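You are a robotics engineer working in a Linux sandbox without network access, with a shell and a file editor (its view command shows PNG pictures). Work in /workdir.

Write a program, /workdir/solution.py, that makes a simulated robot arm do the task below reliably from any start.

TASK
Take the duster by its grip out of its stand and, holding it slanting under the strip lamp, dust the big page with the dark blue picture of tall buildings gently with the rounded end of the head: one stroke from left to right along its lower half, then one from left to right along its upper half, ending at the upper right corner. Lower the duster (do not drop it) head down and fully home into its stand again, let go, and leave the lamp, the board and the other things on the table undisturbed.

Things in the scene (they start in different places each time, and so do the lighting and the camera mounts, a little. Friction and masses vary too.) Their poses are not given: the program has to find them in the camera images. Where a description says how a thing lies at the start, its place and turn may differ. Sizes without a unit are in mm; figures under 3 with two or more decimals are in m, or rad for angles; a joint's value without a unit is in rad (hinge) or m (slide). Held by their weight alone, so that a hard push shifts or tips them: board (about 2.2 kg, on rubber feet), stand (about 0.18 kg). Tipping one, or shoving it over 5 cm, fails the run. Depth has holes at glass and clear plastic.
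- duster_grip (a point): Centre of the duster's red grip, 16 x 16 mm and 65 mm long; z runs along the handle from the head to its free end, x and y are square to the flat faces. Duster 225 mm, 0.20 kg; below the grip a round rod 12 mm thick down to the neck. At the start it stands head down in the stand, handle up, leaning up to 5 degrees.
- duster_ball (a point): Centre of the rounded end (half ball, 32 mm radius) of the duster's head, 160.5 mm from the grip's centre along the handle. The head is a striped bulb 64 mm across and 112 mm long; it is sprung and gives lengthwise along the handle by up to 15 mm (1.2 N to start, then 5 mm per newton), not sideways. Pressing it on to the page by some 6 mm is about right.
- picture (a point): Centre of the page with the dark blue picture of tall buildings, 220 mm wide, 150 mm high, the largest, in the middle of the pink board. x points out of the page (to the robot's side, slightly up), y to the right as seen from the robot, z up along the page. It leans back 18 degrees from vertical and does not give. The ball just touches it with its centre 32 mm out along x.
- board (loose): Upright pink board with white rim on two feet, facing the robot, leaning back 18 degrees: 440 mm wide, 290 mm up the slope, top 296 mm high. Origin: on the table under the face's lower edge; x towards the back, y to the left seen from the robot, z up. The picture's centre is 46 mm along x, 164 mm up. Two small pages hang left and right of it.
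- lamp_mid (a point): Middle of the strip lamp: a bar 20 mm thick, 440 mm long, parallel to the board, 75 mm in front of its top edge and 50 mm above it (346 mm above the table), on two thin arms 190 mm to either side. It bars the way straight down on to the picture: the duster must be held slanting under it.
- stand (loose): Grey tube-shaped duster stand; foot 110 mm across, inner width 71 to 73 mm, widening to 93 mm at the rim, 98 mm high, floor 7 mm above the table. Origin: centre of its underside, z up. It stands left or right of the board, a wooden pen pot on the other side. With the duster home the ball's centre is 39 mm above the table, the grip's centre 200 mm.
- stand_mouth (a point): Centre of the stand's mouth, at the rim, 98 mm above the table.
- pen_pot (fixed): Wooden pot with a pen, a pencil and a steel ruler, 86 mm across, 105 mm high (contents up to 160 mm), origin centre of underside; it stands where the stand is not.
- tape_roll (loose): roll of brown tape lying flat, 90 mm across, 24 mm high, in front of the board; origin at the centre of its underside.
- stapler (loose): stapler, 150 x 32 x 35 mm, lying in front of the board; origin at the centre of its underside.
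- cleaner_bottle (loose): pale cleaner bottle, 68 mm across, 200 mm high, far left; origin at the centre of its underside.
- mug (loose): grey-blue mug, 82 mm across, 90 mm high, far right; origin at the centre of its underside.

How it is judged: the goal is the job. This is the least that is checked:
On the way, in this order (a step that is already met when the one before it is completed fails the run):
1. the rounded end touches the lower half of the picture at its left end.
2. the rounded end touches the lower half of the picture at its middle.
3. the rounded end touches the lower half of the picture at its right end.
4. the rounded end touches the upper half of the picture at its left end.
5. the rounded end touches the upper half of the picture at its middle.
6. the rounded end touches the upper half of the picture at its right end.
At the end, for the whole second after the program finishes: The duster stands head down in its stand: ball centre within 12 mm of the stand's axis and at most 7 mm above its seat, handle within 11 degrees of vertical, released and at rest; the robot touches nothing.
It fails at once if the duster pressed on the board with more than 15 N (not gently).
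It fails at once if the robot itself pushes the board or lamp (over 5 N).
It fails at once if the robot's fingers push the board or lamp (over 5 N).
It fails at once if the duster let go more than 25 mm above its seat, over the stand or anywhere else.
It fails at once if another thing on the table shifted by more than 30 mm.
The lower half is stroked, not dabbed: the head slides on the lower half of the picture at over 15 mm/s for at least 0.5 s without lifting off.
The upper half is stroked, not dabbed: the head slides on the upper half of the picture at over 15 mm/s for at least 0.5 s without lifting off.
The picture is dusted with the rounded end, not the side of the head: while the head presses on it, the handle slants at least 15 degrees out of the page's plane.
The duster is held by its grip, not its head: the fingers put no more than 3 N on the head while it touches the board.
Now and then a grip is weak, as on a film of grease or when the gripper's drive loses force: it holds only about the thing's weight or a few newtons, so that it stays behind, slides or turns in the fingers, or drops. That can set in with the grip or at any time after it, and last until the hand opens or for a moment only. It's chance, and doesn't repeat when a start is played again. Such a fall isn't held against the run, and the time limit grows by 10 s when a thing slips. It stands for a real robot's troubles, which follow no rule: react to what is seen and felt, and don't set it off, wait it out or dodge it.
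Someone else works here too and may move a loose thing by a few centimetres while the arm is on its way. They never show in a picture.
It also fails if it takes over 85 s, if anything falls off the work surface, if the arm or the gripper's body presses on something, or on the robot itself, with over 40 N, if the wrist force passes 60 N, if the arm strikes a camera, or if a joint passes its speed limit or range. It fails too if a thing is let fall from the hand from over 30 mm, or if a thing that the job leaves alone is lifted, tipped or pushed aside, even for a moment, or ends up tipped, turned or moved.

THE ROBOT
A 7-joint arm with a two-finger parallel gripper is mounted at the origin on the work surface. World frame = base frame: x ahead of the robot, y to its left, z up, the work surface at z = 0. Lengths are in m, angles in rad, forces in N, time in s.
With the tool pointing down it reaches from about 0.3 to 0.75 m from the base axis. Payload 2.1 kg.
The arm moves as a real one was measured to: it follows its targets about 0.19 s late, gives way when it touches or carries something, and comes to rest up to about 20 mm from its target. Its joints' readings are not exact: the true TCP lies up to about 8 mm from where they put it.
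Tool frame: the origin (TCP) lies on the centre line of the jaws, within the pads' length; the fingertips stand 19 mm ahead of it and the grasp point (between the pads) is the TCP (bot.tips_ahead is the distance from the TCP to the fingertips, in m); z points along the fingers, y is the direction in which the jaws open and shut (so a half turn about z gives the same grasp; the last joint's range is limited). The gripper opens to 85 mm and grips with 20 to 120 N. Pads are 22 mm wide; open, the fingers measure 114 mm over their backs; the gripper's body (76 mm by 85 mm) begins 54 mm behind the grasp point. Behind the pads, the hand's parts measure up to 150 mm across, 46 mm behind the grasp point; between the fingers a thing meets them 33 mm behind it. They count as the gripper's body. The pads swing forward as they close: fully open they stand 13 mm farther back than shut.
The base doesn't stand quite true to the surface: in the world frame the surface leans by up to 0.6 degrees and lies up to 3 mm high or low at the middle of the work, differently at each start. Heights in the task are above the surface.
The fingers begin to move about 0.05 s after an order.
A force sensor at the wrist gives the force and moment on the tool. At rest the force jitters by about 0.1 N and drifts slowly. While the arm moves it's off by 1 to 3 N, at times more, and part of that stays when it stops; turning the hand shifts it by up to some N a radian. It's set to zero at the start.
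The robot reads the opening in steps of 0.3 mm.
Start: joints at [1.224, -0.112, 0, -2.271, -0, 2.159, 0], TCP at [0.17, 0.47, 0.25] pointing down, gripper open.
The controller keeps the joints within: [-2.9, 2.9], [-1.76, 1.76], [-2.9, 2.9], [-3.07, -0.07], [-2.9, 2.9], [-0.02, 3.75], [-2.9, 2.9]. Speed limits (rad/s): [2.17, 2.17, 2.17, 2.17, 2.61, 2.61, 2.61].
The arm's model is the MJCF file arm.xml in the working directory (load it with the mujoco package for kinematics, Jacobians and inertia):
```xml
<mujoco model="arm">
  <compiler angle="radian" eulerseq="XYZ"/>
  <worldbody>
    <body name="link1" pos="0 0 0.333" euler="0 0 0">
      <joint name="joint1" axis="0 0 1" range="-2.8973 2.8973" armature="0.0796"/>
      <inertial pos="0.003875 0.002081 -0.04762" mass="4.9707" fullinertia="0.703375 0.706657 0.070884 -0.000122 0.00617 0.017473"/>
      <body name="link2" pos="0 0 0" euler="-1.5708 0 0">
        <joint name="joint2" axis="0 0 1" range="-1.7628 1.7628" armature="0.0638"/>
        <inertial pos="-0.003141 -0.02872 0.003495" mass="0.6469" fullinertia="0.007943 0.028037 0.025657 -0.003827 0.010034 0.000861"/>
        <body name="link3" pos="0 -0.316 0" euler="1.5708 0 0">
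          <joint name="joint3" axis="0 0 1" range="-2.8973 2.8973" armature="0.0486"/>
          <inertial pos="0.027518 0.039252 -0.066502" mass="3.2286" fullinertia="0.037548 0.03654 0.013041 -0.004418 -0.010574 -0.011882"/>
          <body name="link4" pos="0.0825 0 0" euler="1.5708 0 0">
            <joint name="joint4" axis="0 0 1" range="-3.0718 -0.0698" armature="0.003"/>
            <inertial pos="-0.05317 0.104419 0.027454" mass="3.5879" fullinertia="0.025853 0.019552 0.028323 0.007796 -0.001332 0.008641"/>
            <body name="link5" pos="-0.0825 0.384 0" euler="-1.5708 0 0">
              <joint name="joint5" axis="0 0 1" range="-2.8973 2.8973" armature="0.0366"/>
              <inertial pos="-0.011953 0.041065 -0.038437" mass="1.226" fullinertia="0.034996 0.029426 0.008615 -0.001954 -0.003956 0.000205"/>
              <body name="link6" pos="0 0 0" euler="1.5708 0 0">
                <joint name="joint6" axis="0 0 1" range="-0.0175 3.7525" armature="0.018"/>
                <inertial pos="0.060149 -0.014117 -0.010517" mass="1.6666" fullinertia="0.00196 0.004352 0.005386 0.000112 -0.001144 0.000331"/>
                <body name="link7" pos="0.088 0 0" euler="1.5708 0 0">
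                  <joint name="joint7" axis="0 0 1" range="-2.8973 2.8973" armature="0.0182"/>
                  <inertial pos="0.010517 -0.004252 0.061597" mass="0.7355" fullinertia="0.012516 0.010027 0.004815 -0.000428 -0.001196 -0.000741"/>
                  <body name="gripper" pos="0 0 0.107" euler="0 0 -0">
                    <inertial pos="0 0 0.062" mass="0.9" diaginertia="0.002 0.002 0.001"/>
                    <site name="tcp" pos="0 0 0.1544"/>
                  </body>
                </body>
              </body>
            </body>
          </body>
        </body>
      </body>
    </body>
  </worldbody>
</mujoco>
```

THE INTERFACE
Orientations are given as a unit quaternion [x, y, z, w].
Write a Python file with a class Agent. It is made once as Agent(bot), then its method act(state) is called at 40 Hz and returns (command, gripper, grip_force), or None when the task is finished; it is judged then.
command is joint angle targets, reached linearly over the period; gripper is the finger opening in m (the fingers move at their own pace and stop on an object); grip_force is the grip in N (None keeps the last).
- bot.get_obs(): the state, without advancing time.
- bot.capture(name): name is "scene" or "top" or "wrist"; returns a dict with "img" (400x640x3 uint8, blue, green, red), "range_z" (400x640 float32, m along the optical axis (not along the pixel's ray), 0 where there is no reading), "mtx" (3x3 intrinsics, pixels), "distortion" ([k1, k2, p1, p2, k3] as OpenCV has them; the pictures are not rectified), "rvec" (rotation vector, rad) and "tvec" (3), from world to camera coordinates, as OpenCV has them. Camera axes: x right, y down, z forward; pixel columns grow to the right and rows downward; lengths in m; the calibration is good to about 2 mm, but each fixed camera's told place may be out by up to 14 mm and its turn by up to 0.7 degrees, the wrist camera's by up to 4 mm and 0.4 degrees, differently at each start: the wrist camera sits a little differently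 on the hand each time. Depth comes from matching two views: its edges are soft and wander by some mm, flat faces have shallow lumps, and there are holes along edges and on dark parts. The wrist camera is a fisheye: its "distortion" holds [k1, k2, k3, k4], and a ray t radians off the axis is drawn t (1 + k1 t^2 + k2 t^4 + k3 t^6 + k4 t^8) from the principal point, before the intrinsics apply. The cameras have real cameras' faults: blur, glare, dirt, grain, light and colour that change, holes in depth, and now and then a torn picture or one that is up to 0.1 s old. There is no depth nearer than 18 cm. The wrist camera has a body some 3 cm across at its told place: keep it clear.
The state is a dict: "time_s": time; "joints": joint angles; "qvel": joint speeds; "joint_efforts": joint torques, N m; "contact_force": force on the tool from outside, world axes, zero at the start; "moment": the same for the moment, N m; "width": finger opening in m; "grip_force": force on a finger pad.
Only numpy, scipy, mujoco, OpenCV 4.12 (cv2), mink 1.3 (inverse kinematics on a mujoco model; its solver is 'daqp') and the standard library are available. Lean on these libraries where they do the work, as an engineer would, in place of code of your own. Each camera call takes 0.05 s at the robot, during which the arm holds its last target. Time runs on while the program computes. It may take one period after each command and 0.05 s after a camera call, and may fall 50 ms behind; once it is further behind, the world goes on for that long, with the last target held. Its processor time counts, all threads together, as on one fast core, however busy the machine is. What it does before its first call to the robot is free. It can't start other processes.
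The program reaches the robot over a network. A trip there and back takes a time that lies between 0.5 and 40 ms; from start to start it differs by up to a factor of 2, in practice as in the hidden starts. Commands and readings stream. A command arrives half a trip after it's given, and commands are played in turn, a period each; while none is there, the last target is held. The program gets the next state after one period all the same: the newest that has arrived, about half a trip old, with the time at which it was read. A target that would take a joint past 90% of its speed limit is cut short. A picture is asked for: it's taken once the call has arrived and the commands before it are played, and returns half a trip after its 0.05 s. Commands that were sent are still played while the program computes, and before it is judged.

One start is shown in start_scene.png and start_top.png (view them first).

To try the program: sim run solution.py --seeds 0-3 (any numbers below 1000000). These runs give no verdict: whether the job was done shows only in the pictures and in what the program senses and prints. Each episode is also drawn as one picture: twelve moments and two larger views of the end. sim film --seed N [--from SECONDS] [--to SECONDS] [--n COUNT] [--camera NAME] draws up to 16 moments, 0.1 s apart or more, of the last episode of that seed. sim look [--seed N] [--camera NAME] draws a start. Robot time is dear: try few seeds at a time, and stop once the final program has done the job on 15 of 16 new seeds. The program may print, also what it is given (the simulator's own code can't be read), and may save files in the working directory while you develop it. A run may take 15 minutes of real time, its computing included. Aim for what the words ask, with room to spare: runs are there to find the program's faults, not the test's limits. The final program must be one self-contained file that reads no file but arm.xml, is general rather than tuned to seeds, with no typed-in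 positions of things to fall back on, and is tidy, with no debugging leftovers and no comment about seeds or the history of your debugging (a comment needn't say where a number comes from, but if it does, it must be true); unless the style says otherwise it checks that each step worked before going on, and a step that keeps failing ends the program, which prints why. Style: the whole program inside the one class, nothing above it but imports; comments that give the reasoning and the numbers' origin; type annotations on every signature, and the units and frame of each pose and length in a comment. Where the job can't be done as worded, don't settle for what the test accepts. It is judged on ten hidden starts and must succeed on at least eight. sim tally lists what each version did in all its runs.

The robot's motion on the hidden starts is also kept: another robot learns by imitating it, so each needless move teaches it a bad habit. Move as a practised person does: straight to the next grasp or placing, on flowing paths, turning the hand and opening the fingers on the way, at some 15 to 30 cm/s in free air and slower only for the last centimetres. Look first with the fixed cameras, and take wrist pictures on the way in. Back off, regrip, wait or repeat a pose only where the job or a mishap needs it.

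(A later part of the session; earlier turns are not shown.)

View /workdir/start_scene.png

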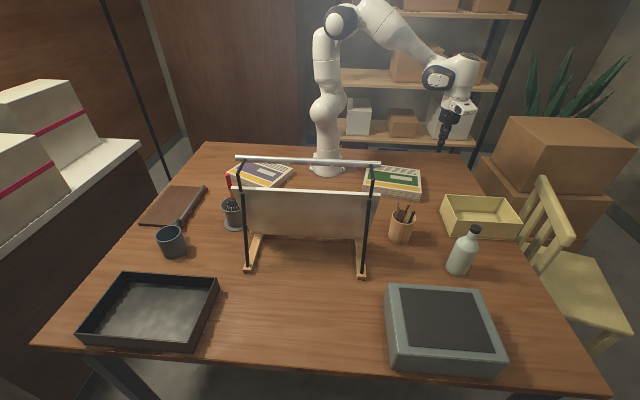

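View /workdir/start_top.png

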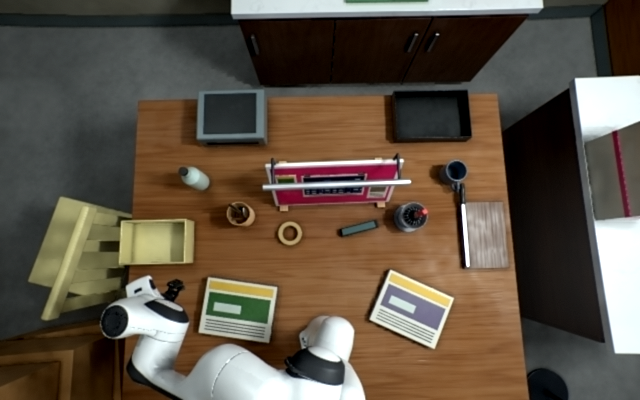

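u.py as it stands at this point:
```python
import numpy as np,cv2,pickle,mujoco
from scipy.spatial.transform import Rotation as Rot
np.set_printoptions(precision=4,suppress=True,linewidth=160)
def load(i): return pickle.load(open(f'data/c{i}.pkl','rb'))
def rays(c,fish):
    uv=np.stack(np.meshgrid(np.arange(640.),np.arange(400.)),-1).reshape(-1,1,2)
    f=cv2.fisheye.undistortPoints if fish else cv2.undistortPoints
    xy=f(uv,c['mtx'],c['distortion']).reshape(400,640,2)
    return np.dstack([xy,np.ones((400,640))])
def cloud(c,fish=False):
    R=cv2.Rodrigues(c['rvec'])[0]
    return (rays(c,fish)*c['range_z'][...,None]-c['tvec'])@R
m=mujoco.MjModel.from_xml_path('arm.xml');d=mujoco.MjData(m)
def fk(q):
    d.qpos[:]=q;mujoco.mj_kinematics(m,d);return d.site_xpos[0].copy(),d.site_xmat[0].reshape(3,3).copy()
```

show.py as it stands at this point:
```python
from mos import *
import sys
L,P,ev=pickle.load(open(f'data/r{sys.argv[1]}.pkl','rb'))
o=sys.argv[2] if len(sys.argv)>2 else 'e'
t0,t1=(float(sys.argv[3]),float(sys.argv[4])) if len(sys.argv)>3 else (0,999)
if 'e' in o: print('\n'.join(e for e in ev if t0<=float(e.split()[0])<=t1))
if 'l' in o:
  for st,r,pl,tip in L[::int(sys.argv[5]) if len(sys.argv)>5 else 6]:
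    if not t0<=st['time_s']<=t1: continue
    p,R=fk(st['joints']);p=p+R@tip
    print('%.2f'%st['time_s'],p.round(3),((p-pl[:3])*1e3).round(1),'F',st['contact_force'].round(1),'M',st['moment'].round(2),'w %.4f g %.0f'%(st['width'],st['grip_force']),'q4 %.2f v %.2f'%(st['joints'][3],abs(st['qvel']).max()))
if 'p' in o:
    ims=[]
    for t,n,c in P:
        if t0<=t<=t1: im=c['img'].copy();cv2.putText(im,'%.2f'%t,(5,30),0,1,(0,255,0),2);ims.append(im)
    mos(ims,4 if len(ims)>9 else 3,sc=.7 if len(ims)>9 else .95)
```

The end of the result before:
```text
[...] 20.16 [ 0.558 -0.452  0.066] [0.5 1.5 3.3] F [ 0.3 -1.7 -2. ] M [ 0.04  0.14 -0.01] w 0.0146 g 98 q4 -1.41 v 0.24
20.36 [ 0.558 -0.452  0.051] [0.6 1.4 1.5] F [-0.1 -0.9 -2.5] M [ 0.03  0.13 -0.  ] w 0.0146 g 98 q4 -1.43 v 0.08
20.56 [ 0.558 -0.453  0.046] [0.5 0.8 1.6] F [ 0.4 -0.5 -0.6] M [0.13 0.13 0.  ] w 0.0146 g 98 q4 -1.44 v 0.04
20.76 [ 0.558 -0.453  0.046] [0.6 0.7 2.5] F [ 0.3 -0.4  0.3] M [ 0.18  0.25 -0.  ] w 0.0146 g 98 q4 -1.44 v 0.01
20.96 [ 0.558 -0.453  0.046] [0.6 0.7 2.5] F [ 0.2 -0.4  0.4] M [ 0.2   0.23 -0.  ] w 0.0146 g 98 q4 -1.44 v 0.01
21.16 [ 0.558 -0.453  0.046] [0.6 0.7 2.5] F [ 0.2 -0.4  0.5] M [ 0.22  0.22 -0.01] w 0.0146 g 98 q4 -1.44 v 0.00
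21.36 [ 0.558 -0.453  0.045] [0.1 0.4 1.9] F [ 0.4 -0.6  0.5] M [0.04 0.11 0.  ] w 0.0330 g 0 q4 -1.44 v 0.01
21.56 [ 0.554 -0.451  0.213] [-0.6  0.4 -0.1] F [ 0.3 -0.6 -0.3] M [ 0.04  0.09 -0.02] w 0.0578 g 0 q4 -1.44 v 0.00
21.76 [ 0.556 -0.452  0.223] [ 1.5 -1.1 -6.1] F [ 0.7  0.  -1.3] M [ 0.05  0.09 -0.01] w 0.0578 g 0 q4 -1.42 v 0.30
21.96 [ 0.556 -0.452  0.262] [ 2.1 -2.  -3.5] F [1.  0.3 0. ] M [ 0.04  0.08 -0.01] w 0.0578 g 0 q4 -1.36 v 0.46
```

```bash
cd /workdir; python - <<'E'
from u import *
L,P,ev=pickle.load(open('data/r0.pkl','rb'))
for st,r,pl,tip in L:
    if 7.6<st['time_s']<8.7: print('%.3f'%st['time_s'],pl[:3].round(3),r[0].round(2),st['joints'].round(2))
E
python show.py 1 e | cut -c1-130; python show.py 2 e | cut -c1-130
```

View /workdir/pics/film_13_0.png

```text
7.617 [ 0.557 -0.451  0.127] [-0.69  0.49  0.01 -1.18 -0.03  1.69 -0.54] [-0.65  0.51 -0.02 -1.31 -0.    1.85 -0.56]
7.642 [ 0.557 -0.451  0.132] [-0.69  0.47  0.01 -1.21 -0.03  1.7  -0.54] [-0.65  0.51 -0.02 -1.3  -0.    1.84 -0.56]
7.667 [ 0.557 -0.451  0.137] [-0.69  0.44  0.01 -1.25 -0.03  1.7  -0.53] [-0.66  0.51 -0.02 -1.29 -0.    1.82 -0.56]
7.692 [ 0.557 -0.451  0.142] [-0.69  0.38  0.01 -1.34 -0.03  1.73 -0.53] [-0.66  0.51 -0.02 -1.28 -0.    1.81 -0.56]
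7.717 [ 0.557 -0.451  0.147] [-0.69  0.33  0.01 -1.41 -0.03  1.76 -0.52] [-0.66  0.51 -0.02 -1.26 -0.    1.8  -0.56]
7.742 [ 0.556 -0.451  0.152] [-0.69  0.29  0.01 -1.48 -0.03  1.81 -0.52] [-0.66  0.51 -0.02 -1.25 -0.    1.78 -0.56]
7.767 [ 0.556 -0.451  0.156] [-0.7   0.25  0.   -1.54 -0.03  1.83 -0.52] [-0.66  0.5  -0.02 -1.24 -0.    1.77 -0.56]
7.792 [ 0.555 -0.451  0.16 ] [-0.7   0.21  0.   -1.61 -0.03  1.85 -0.52] [-0.66  0.5  -0.02 -1.23 -0.    1.76 -0.56]
7.817 [ 0.553 -0.45   0.164] [-0.7   0.17 -0.   -1.67 -0.03  1.88 -0.51] [-0.66  0.5  -0.02 -1.23 -0.    1.75 -0.56]
7.842 [ 0.551 -0.449  0.167] [-0.7   0.14 -0.   -1.72 -0.03  1.9  -0.51] [-0.66  0.49 -0.02 -1.23 -0.    1.75 -0.56]
7.867 [ 0.548 -0.448  0.17 ] [-0.7   0.11 -0.   -1.76 -0.03  1.92 -0.5 ] [-0.66  0.49 -0.02 -1.23 -0.    1.75 -0.56]
7.892 [ 0.544 -0.447  0.172] [-0.71  0.08 -0.   -1.8  -0.03  1.94 -0.5 ] [-0.66  0.48 -0.02 -1.24 -0.    1.75 -0.56]
7.917 [ 0.54  -0.445  0.174] [-0.71  0.06 -0.   -1.82 -0.03  1.95 -0.5 ] [-0.67  0.46 -0.02 -1.25 -0.    1.75 -0.56]
7.942 [ 0.535 -0.444  0.175] [-0.71  0.05 -0.01 -1.85 -0.03  1.97 -0.49] [-0.67  0.45 -0.02 -1.27 -0.01  1.75 -0.55]
7.967 [ 0.529 -0.442  0.176] [-0.72  0.02 -0.01 -1.88 -0.04  1.98 -0.49] [-0.67  0.43 -0.02 -1.29 -0.01  1.75 -0.55]
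7.992 [ 0.523 -0.44   0.176] [-0.72 -0.   -0.01 -1.91 -0.04  1.99 -0.48] [-0.67  0.42 -0.02 -1.32 -0.01  1.76 -0.55]
8.017 [ 0.517 -0.437  0.176] [-0.72 -0.02 -0.01 -1.94 -0.04  2.   -0.48] [-0.67  0.4  -0.02 -1.34 -0.01  1.77 -0.55]
8.042 [ 0.51  -0.435  0.176] [-0.73 -0.05 -0.01 -1.97 -0.04  2.01 -0.48] [-0.68  0.37 -0.02 -1.37 -0.01  1.78 -0.55]
8.067 [ 0.504 -0.433  0.176] [-0.73 -0.07 -0.01 -2.   -0.04  2.02 -0.48] [-0.68  0.35 -0.02 -1.4  -0.01  1.8  -0.54]
8.092 [ 0.497 -0.43   0.176] [-0.73 -0.09 -0.01 -2.03 -0.04  2.02 -0.47] [-0.68  0.33 -0.02 -1.43 -0.01  1.82 -0.54]
8.117 [ 0.49  -0.428  0.176] [-0.74 -0.16 -0.02 -2.11 -0.04  2.04 -0.46] [-0.69  0.3  -0.02 -1.46 -0.01  1.84 -0.54]
8.142 [ 0.457 -0.416  0.176] [-0.75 -0.21 -0.02 -2.19 -0.05  2.05 -0.46] [-0.69  0.27 -0.02 -1.49 -0.01  1.86 -0.53]
8.267 [ 0.451 -0.414  0.176] [-0.75 -0.22 -0.01 -2.2  -0.05  2.05 -0.44] [-0.71  0.12 -0.02 -1.63 -0.02  1.94 -0.51]
8.292 [ 0.444 -0.411  0.176] [-0.75 -0.24  0.   -2.23 -0.05  2.06 -0.43] [-0.72  0.08 -0.02 -1.66 -0.02  1.94 -0.51]
8.317 [ 0.438 -0.409  0.176] [-0.75 -0.25  0.01 -2.25 -0.05  2.07 -0.42] [-0.72  0.05 -0.02 -1.69 -0.02  1.95 -0.51]
8.342 [ 0.431 -0.407  0.176] [-0.74 -0.27  0.01 -2.27 -0.05  2.08 -0.41] [-0.72  0.02 -0.03 -1.72 -0.02  1.95 -0.51]
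8.367 [ 0.425 -0.404  0.176] [-0.72 -0.28  0.01 -2.29 -0.05  2.1  -0.4 ] [-0.73 -0.01 -0.03 -1.75 -0.02  1.95 -0.51]
8.392 [ 0.418 -0.402  0.176] [-0.71 -0.3   0.01 -2.31 -0.05  2.11 -0.39] [-0.73 -0.03 -0.03 -1.79 -0.02  1.95 -0.5 ]
8.417 [ 0.413 -0.399  0.176] [-0.7  -0.31  0.02 -2.32 -0.04  2.13 -0.38] [-0.73 -0.06 -0.03 -1.83 -0.02  1.95 -0.5 ]
8.442 [ 0.408 -0.396  0.176] [-0.69 -0.32  0.02 -2.34 -0.03  2.14 -0.38] [-0.73 -0.08 -0.03 -1.86 -0.02  1.96 -0.5 ]
8.467 [ 0.405 -0.392  0.176] [-0.69 -0.34  0.03 -2.35 -0.02  2.16 -0.37] [-0.73 -0.1  -0.03 -1.9  -0.02  1.97 -0.49]
8.492 [ 0.402 -0.388  0.176] [-0.68 -0.35  0.03 -2.36 -0.02  2.17 -0.37] [-0.73 -0.12 -0.03 -1.94 -0.02  1.98 -0.49]
8.517 [ 0.4   -0.384  0.176] [-0.67 -0.37  0.03 -2.37 -0.02  2.18 -0.36] [-0.73 -0.14 -0.03 -1.98 -0.02  1.99 -0.48]
8.542 [ 0.399 -0.379  0.176] [-0.66 -0.38  0.04 -2.39 -0.01  2.19 -0.35] [-0.73 -0.16 -0.02 -2.02 -0.02  2.   -0.47]
8.567 [ 0.399 -0.374  0.176] [-0.66 -0.4   0.04 -2.4  -0.01  2.2  -0.35] [-0.73 -0.17 -0.02 -2.06 -0.02  2.01 -0.47]
8.592 [ 0.4   -0.368  0.176] [-0.65 -0.42  0.04 -2.41 -0.01  2.21 -0.34] [-0.72 -0.19 -0.01 -2.1  -0.02  2.03 -0.46]
8.617 [ 0.401 -0.362  0.176] [-0.64 -0.43  0.04 -2.42 -0.    2.22 -0.34] [-0.72 -0.2  -0.01 -2.14 -0.02  2.05 -0.45]
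8.642 [ 0.404 -0.356  0.176] [-0.63 -0.45  0.05 -2.43 -0.    2.23 -0.33] [-0.71 -0.22 -0.   -2.17 -0.02  2.06 -0.44]
8.667 [ 0.406 -0.349  0.176] [-0.62 -0.47  0.05 -2.44  0.    2.24 -0.32] [-0.7  -0.23  0.   -2.2  -0.02  2.08 -0.43]
8.692 [ 0.409 -0.343  0.176] [-0.61 -0.48  0.05 -2.45  0.01  2.25 -0.32] [-0.7  -0.24  0.01 -2.23 -0.02  2.1  -0.42]
0.16 _find_page [0.5474 0.0589 0.1592] [-0.9477 -0.0689  0.3117]
0.16 == _take
0.16 _move [ 0.4232 -0.3544  0.3515  0.      0.     -0.0883] room 0.150
0.16 _move [ 0.4232 -0.3544  0.2715  0.      0.     -0.0883] room 0.144
3.58 _find_stand [ 0.4339 -0.384   0.0042]
3.58 _find_standing Duster(ball=array([ 0.434 , -0.3851,  0.0448]), axis=array([0.0015, 0.0146, 0.9999]))
3.58 _find_page None None
3.58 _find_flat (array([-0.3557,  0.9345, -0.0131]), np.float64(0.5738339058769679))
3.58 _look_again 0.030121917228767118
3.85 _find_stand [ 0.4328 -0.384   0.0033]
3.85 _find_standing Duster(ball=array([ 0.4329, -0.3847,  0.0442]), axis=array([0.005 , 0.0115, 0.9999]))
3.85 _find_flat (array([-0.433 ,  0.9013, -0.0082]), np.float64(0.7177182742207002))
3.85 _look_again 0.0006983593262314596
3.85 _move [ 0.4338 -0.3828  0.2137 -0.012  -0.0039 -0.4   ] room 0.174
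3.85 == _close
5.33 _move [ 0.4329 -0.3847  0.1752 -0.012  -0.0039 -0.3965] room 0.181
5.83 _check_held 0.0 [-0.0046  0.0026  0.1684] [ 0.0222 -0.0056 -0.9997]
5.83 == _stroke
5.83 _move [ 0.4879  0.1512  0.1659  0.     -0.4547  0.    ] room 0.024
6.64 _check_held 0.0 [-0.005   0.0037  0.1683] [ 0.0275 -0.019  -0.9994]
6.64 _find_page [0.5503 0.0366 0.1594] [-0.9464 -0.0891  0.3106]
6.64 _look_again 0.02335006111915408
7.29 _check_held 0.0 [-0.005   0.0033  0.1683] [ 0.0251 -0.0117 -0.9996]
7.29 _find_page None None
7.29 _look_again None
7.63 _check_held 0.0 [-0.0053  0.0032  0.1683] [ 0.0304 -0.0134 -0.9994]
7.63 _find_page None None
7.63 _look_again None
7.93 _check_held 0.0 [-0.0052  0.0034  0.1683] [ 0.0266 -0.0123 -0.9996]
7.93 _find_page [0.5657 0.0337 0.1744] [-0.9496 -0.0885  0.3007]
7.93 _look_again 0.02395450450858485
8.20 _check_held 0.0 [-0.0051  0.0036  0.1682] [ 0.0248 -0.0174 -0.9995]
8.20 _find_page [0.568  0.0362 0.1765] [-0.9503 -0.0889  0.2984]
8.20 _look_again 0.004143435533904685
8.20 _move [ 0.5238  0.1324  0.1437  0.     -0.4547  0.    ] room -0.004
8.20 _move [ 0.5442 -0.0614  0.1472  0.     -0.4547  0.    ] room -0.004
8.20 _move [ 0.5271 -0.0586  0.1849  0.     -0.4547  0.    ] room 0.023
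9.57 _check_held 0.0026 [-0.0082  0.0032  0.1681] [ 0.0461 -0.0121 -0.9989]
10.34 _check_held 0.005 [-0.0086  0.0032  0.1681] [ 0.0485 -0.0123 -0.9987]
11.08 _check_held 0.0063 [-0.0093  0.0035  0.1681] [ 0.0528 -0.0138 -0.9985]
11.36 == _stroke
11.36 _move [ 0.5307  0.1327  0.2546  0.     -0.5411  0.    ] room 0.025
11.90 _check_held 0.0 [-0.0052  0.0034  0.1681] [ 0.028  -0.0121 -0.9995]
11.90 _find_page [0.5635 0.0335 0.1722] [-0.9493 -0.0871  0.3021]
11.90 _look_again 0.01154075750789009
12.17 _check_held 0.0 [-0.0053  0.0036  0.1684] [ 0.0266 -0.0159 -0.9995]
12.17 _find_page [0.566  0.034  0.1739] [-0.95   -0.0866  0.2999]
12.17 _look_again 0.0035801633356152356
12.17 _move [ 0.5449  0.1337  0.2139  0.     -0.5411  0.    ] room -0.005
12.17 _move [ 0.5691 -0.0615  0.2308  0.     -0.5411  0.    ] room -0.005
12.17 _move [ 0.5489 -0.0586  0.2669  0.     -0.5411  0.    ] room 0.015
13.53 _check_held 0.0028 [-0.0074  0.0031  0.1683] [ 0.0399 -0.0143 -0.9991]
14.30 _check_held 0.0051 [-0.0081  0.0033  0.1683] [ 0.0448 -0.0128 -0.9989]
15.09 _check_held 0.007 [-0.0089  0.0036  0.1683] [ 0.0496 -0.016  -0.9986]
15.34 == _put_back
15.34 _move [ 0.4419 -0.3873  0.1826  0.0154 -0.0498 -0.0122] room 0.154
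15.34 _move [ 0.4419 -0.3873  0.1406  0.0154 -0.0498 -0.0122] room 0.151
16.51 _check_held 0.0 [-0.005   0.0038  0.1683] [ 0.0252 -0.0172 -0.9995]
16.51 _find_stand [ 0.4392 -0.386   0.0075]
16.51 _look_again 0.005427846505042228
16.77 _check_held 0.0 [-0.005   0.0034  0.1684] [ 0.0259 -0.0116 -0.9996]
16.77 _find_stand [ 0.4364 -0.3838  0.0084]
16.77 _look_again 0.00366142175443922
16.77 == _lower
16.77 _move [ 0.4424 -0.3846  0.0565  0.0112 -0.0261 -0.0119] room 0.164
16.77 _move [ 0.4424 -0.3846  0.0445  0.0112 -0.0261 -0.0119] room 0.169
18.52 == _let_go
18.77 _move [ 0.4357 -0.3825  0.2939  0.0113 -0.026  -0.0087] room 0.150
19.59 _find_stand [ 0.4345 -0.3845  0.0027]
19.59 _find_standing Duster(ball=array([ 0.4363, -0.3851,  0.044 ]), axis=array([-0.132 ,  0.0069,  0.9912]))
0.15 _find_page [ 0.6541 -0.0219  0.1701] [-0.9503  0.0916  0.2974]
0.15 == _take
0.15 _move [ 0.5051 -0.3576  0.3515  0.      0.      0.0924] room 0.081
0.15 _move [ 0.5051 -0.3576  0.2715  0.      0.      0.0924] room 0.078
3.66 _find_stand [ 0.5033 -0.373   0.0027]
3.66 _find_standing Duster(ball=array([ 0.5014, -0.372 ,  0.0404]), axis=array([-0.005 ,  0.0053,  1.    ]))
3.66 _find_page None None
3.66 _find_flat (array([0.8222, 0.5692, 0.0011]), np.float64(0.854641718214343))
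3.66 _look_again 0.014102605957303418
3.92 _find_stand [ 0.5028 -0.3738  0.0013]
3.92 _find_standing Duster(ball=array([ 0.5007, -0.3717,  0.0397]), axis=array([-0.0055,  0.0016,  1.    ]))
3.92 _find_flat (array([0.907 , 0.4212, 0.0044]), np.float64(1.1830956730317368))
3.92 _look_again 0.0012674738456847558
3.92 _move [ 0.4998 -0.3715  0.2092  0.002  -0.0054 -0.3261] room 0.115
3.92 == _close
5.39 _move [ 0.5007 -0.3717  0.1707  0.002  -0.0054 -0.3266] room 0.096
5.88 _check_held 0.0 [-0.0023 -0.0008  0.1692] [ 0.0134  0.0059 -0.9999]
5.88 == _stroke
5.88 _move [ 0.604   0.0747  0.1744  0.     -0.6361  0.    ] room 0.027
6.68 _check_held 0.0 [-0.0025 -0.0001  0.1692] [ 0.0126 -0.0023 -0.9999]
6.68 _find_page [ 0.6437 -0.0327  0.1682] [-0.9517  0.08    0.2964]
6.68 _look_again 0.0171599456455691
7.42 _check_held 0.0 [-0.0027 -0.0002  0.169 ] [ 0.0153 -0.0005 -0.9999]
7.42 _find_page None None
7.42 _look_again None
7.67 _check_held 0.0 [-0.0024  0.      0.1689] [ 0.0119 -0.0034 -0.9999]
7.67 _find_page [ 0.6485 -0.0264  0.1702] [-0.9535  0.0774  0.2914]
7.67 _look_again 0.010933799835327869
7.93 _check_held 0.0 [-0.0025 -0.0002  0.1689] [ 0.012  -0.0011 -0.9999]
7.93 _find_page [ 0.6513 -0.0242  0.1774] [-0.9537  0.077   0.2906]
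7.93 _look_again 0.004979142521818966
7.93 _move [ 0.6236  0.0751  0.146   0.     -0.6361  0.    ] room -0.005
7.93 _move [ 0.6084 -0.1182  0.1472  0.     -0.6361  0.    ] room -0.005
7.93 _move [ 0.5846 -0.1135  0.1809  0.     -0.6361  0.    ] room 0.028
9.29 _check_held 0.0036 [-0.0044 -0.0009  0.1689] [ 0.0272  0.0047 -0.9996]
10.05 _check_held 0.0067 [-0.0047 -0.0007  0.1689] [ 0.0277  0.0044 -0.9996]
10.81 _check_held 0.0076 [-0.0047 -0.0006  0.1689] [ 0.027   0.0017 -0.9996]
11.06 == _stroke
11.06 _move [ 0.6237  0.0709  0.2531  0.     -0.6314  0.    ] room 0.027
11.59 _check_held 0.0 [-0.0029 -0.0005  0.1689] [ 0.016   0.0018 -0.9999]
11.59 _find_page [ 0.6476 -0.0255  0.172 ] [-0.9529  0.0777  0.2932]
11.59 _look_again 0.0075023551142927875
11.85 _check_held 0.0 [-0.0028 -0.0005  0.1689] [ 0.0157  0.0023 -0.9999]
11.85 _find_page [ 0.6505 -0.0251  0.1767] [-0.9537  0.0784  0.2905]
11.85 _look_again 0.0039511339825940885
11.85 _move [ 0.6449  0.0727  0.2169  0.     -0.6314  0.    ] room -0.005
11.85 _move [ 0.6335 -0.1228  0.2324  0.     -0.6314  0.    ] room -0.005
11.85 _move [ 0.6099 -0.1183  0.2663  0.     -0.6314  0.    ] room 0.021
13.21 _check_held 0.0025 [-0.0042 -0.0008  0.1689] [ 0.0239  0.0035 -0.9997]
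13.99 _check_held 0.0054 [-0.0048 -0.0004  0.1689] [ 0.0281 -0.0012 -0.9996]
14.75 _check_held 0.0057 [-0.0049 -0.0005  0.1689] [ 0.0285  0.0017 -0.9996]
15.03 == _put_back
15.03 _move [ 0.5065 -0.3771  0.1808 -0.0017 -0.0285  0.0015] room 0.089
15.03 _move [ 0.5065 -0.3771  0.1388 -0.0017 -0.0285  0.0015] room 0.085
15.93 _check_held 0.0 [-0.0026 -0.0002  0.169 ] [ 0.0154 -0.0013 -0.9999]
15.93 _find_stand [ 0.5058 -0.3708  0.0036]
15.93 _look_again 0.005259353695756299
16.19 _check_held 0.0 [-0.0027 -0.0003  0.169 ] [ 0.0158  0.001  -0.9999]
16.19 _find_stand [ 0.5041 -0.3718  0.0025]
16.19 _look_again 0.0023508416654536715
16.19 == _lower
16.19 _move [ 0.5061 -0.3737  0.051  -0.0009 -0.0158  0.0013] room 0.110
16.19 _move [ 0.5061 -0.3737  0.039  -0.0009 -0.0158  0.0013] room 0.107
17.97 == _let_go
18.22 _move [ 0.503  -0.3712  0.2885 -0.001  -0.0158  0.0011] room 0.084
19.02 _find_stand [ 0.5018 -0.3713 -0.001 ]
19.02 _find_standing Duster(ball=array([ 0.5032, -0.372 ,  0.0395]), axis=array([-0.1089,  0.068 ,  0.9917]))
```

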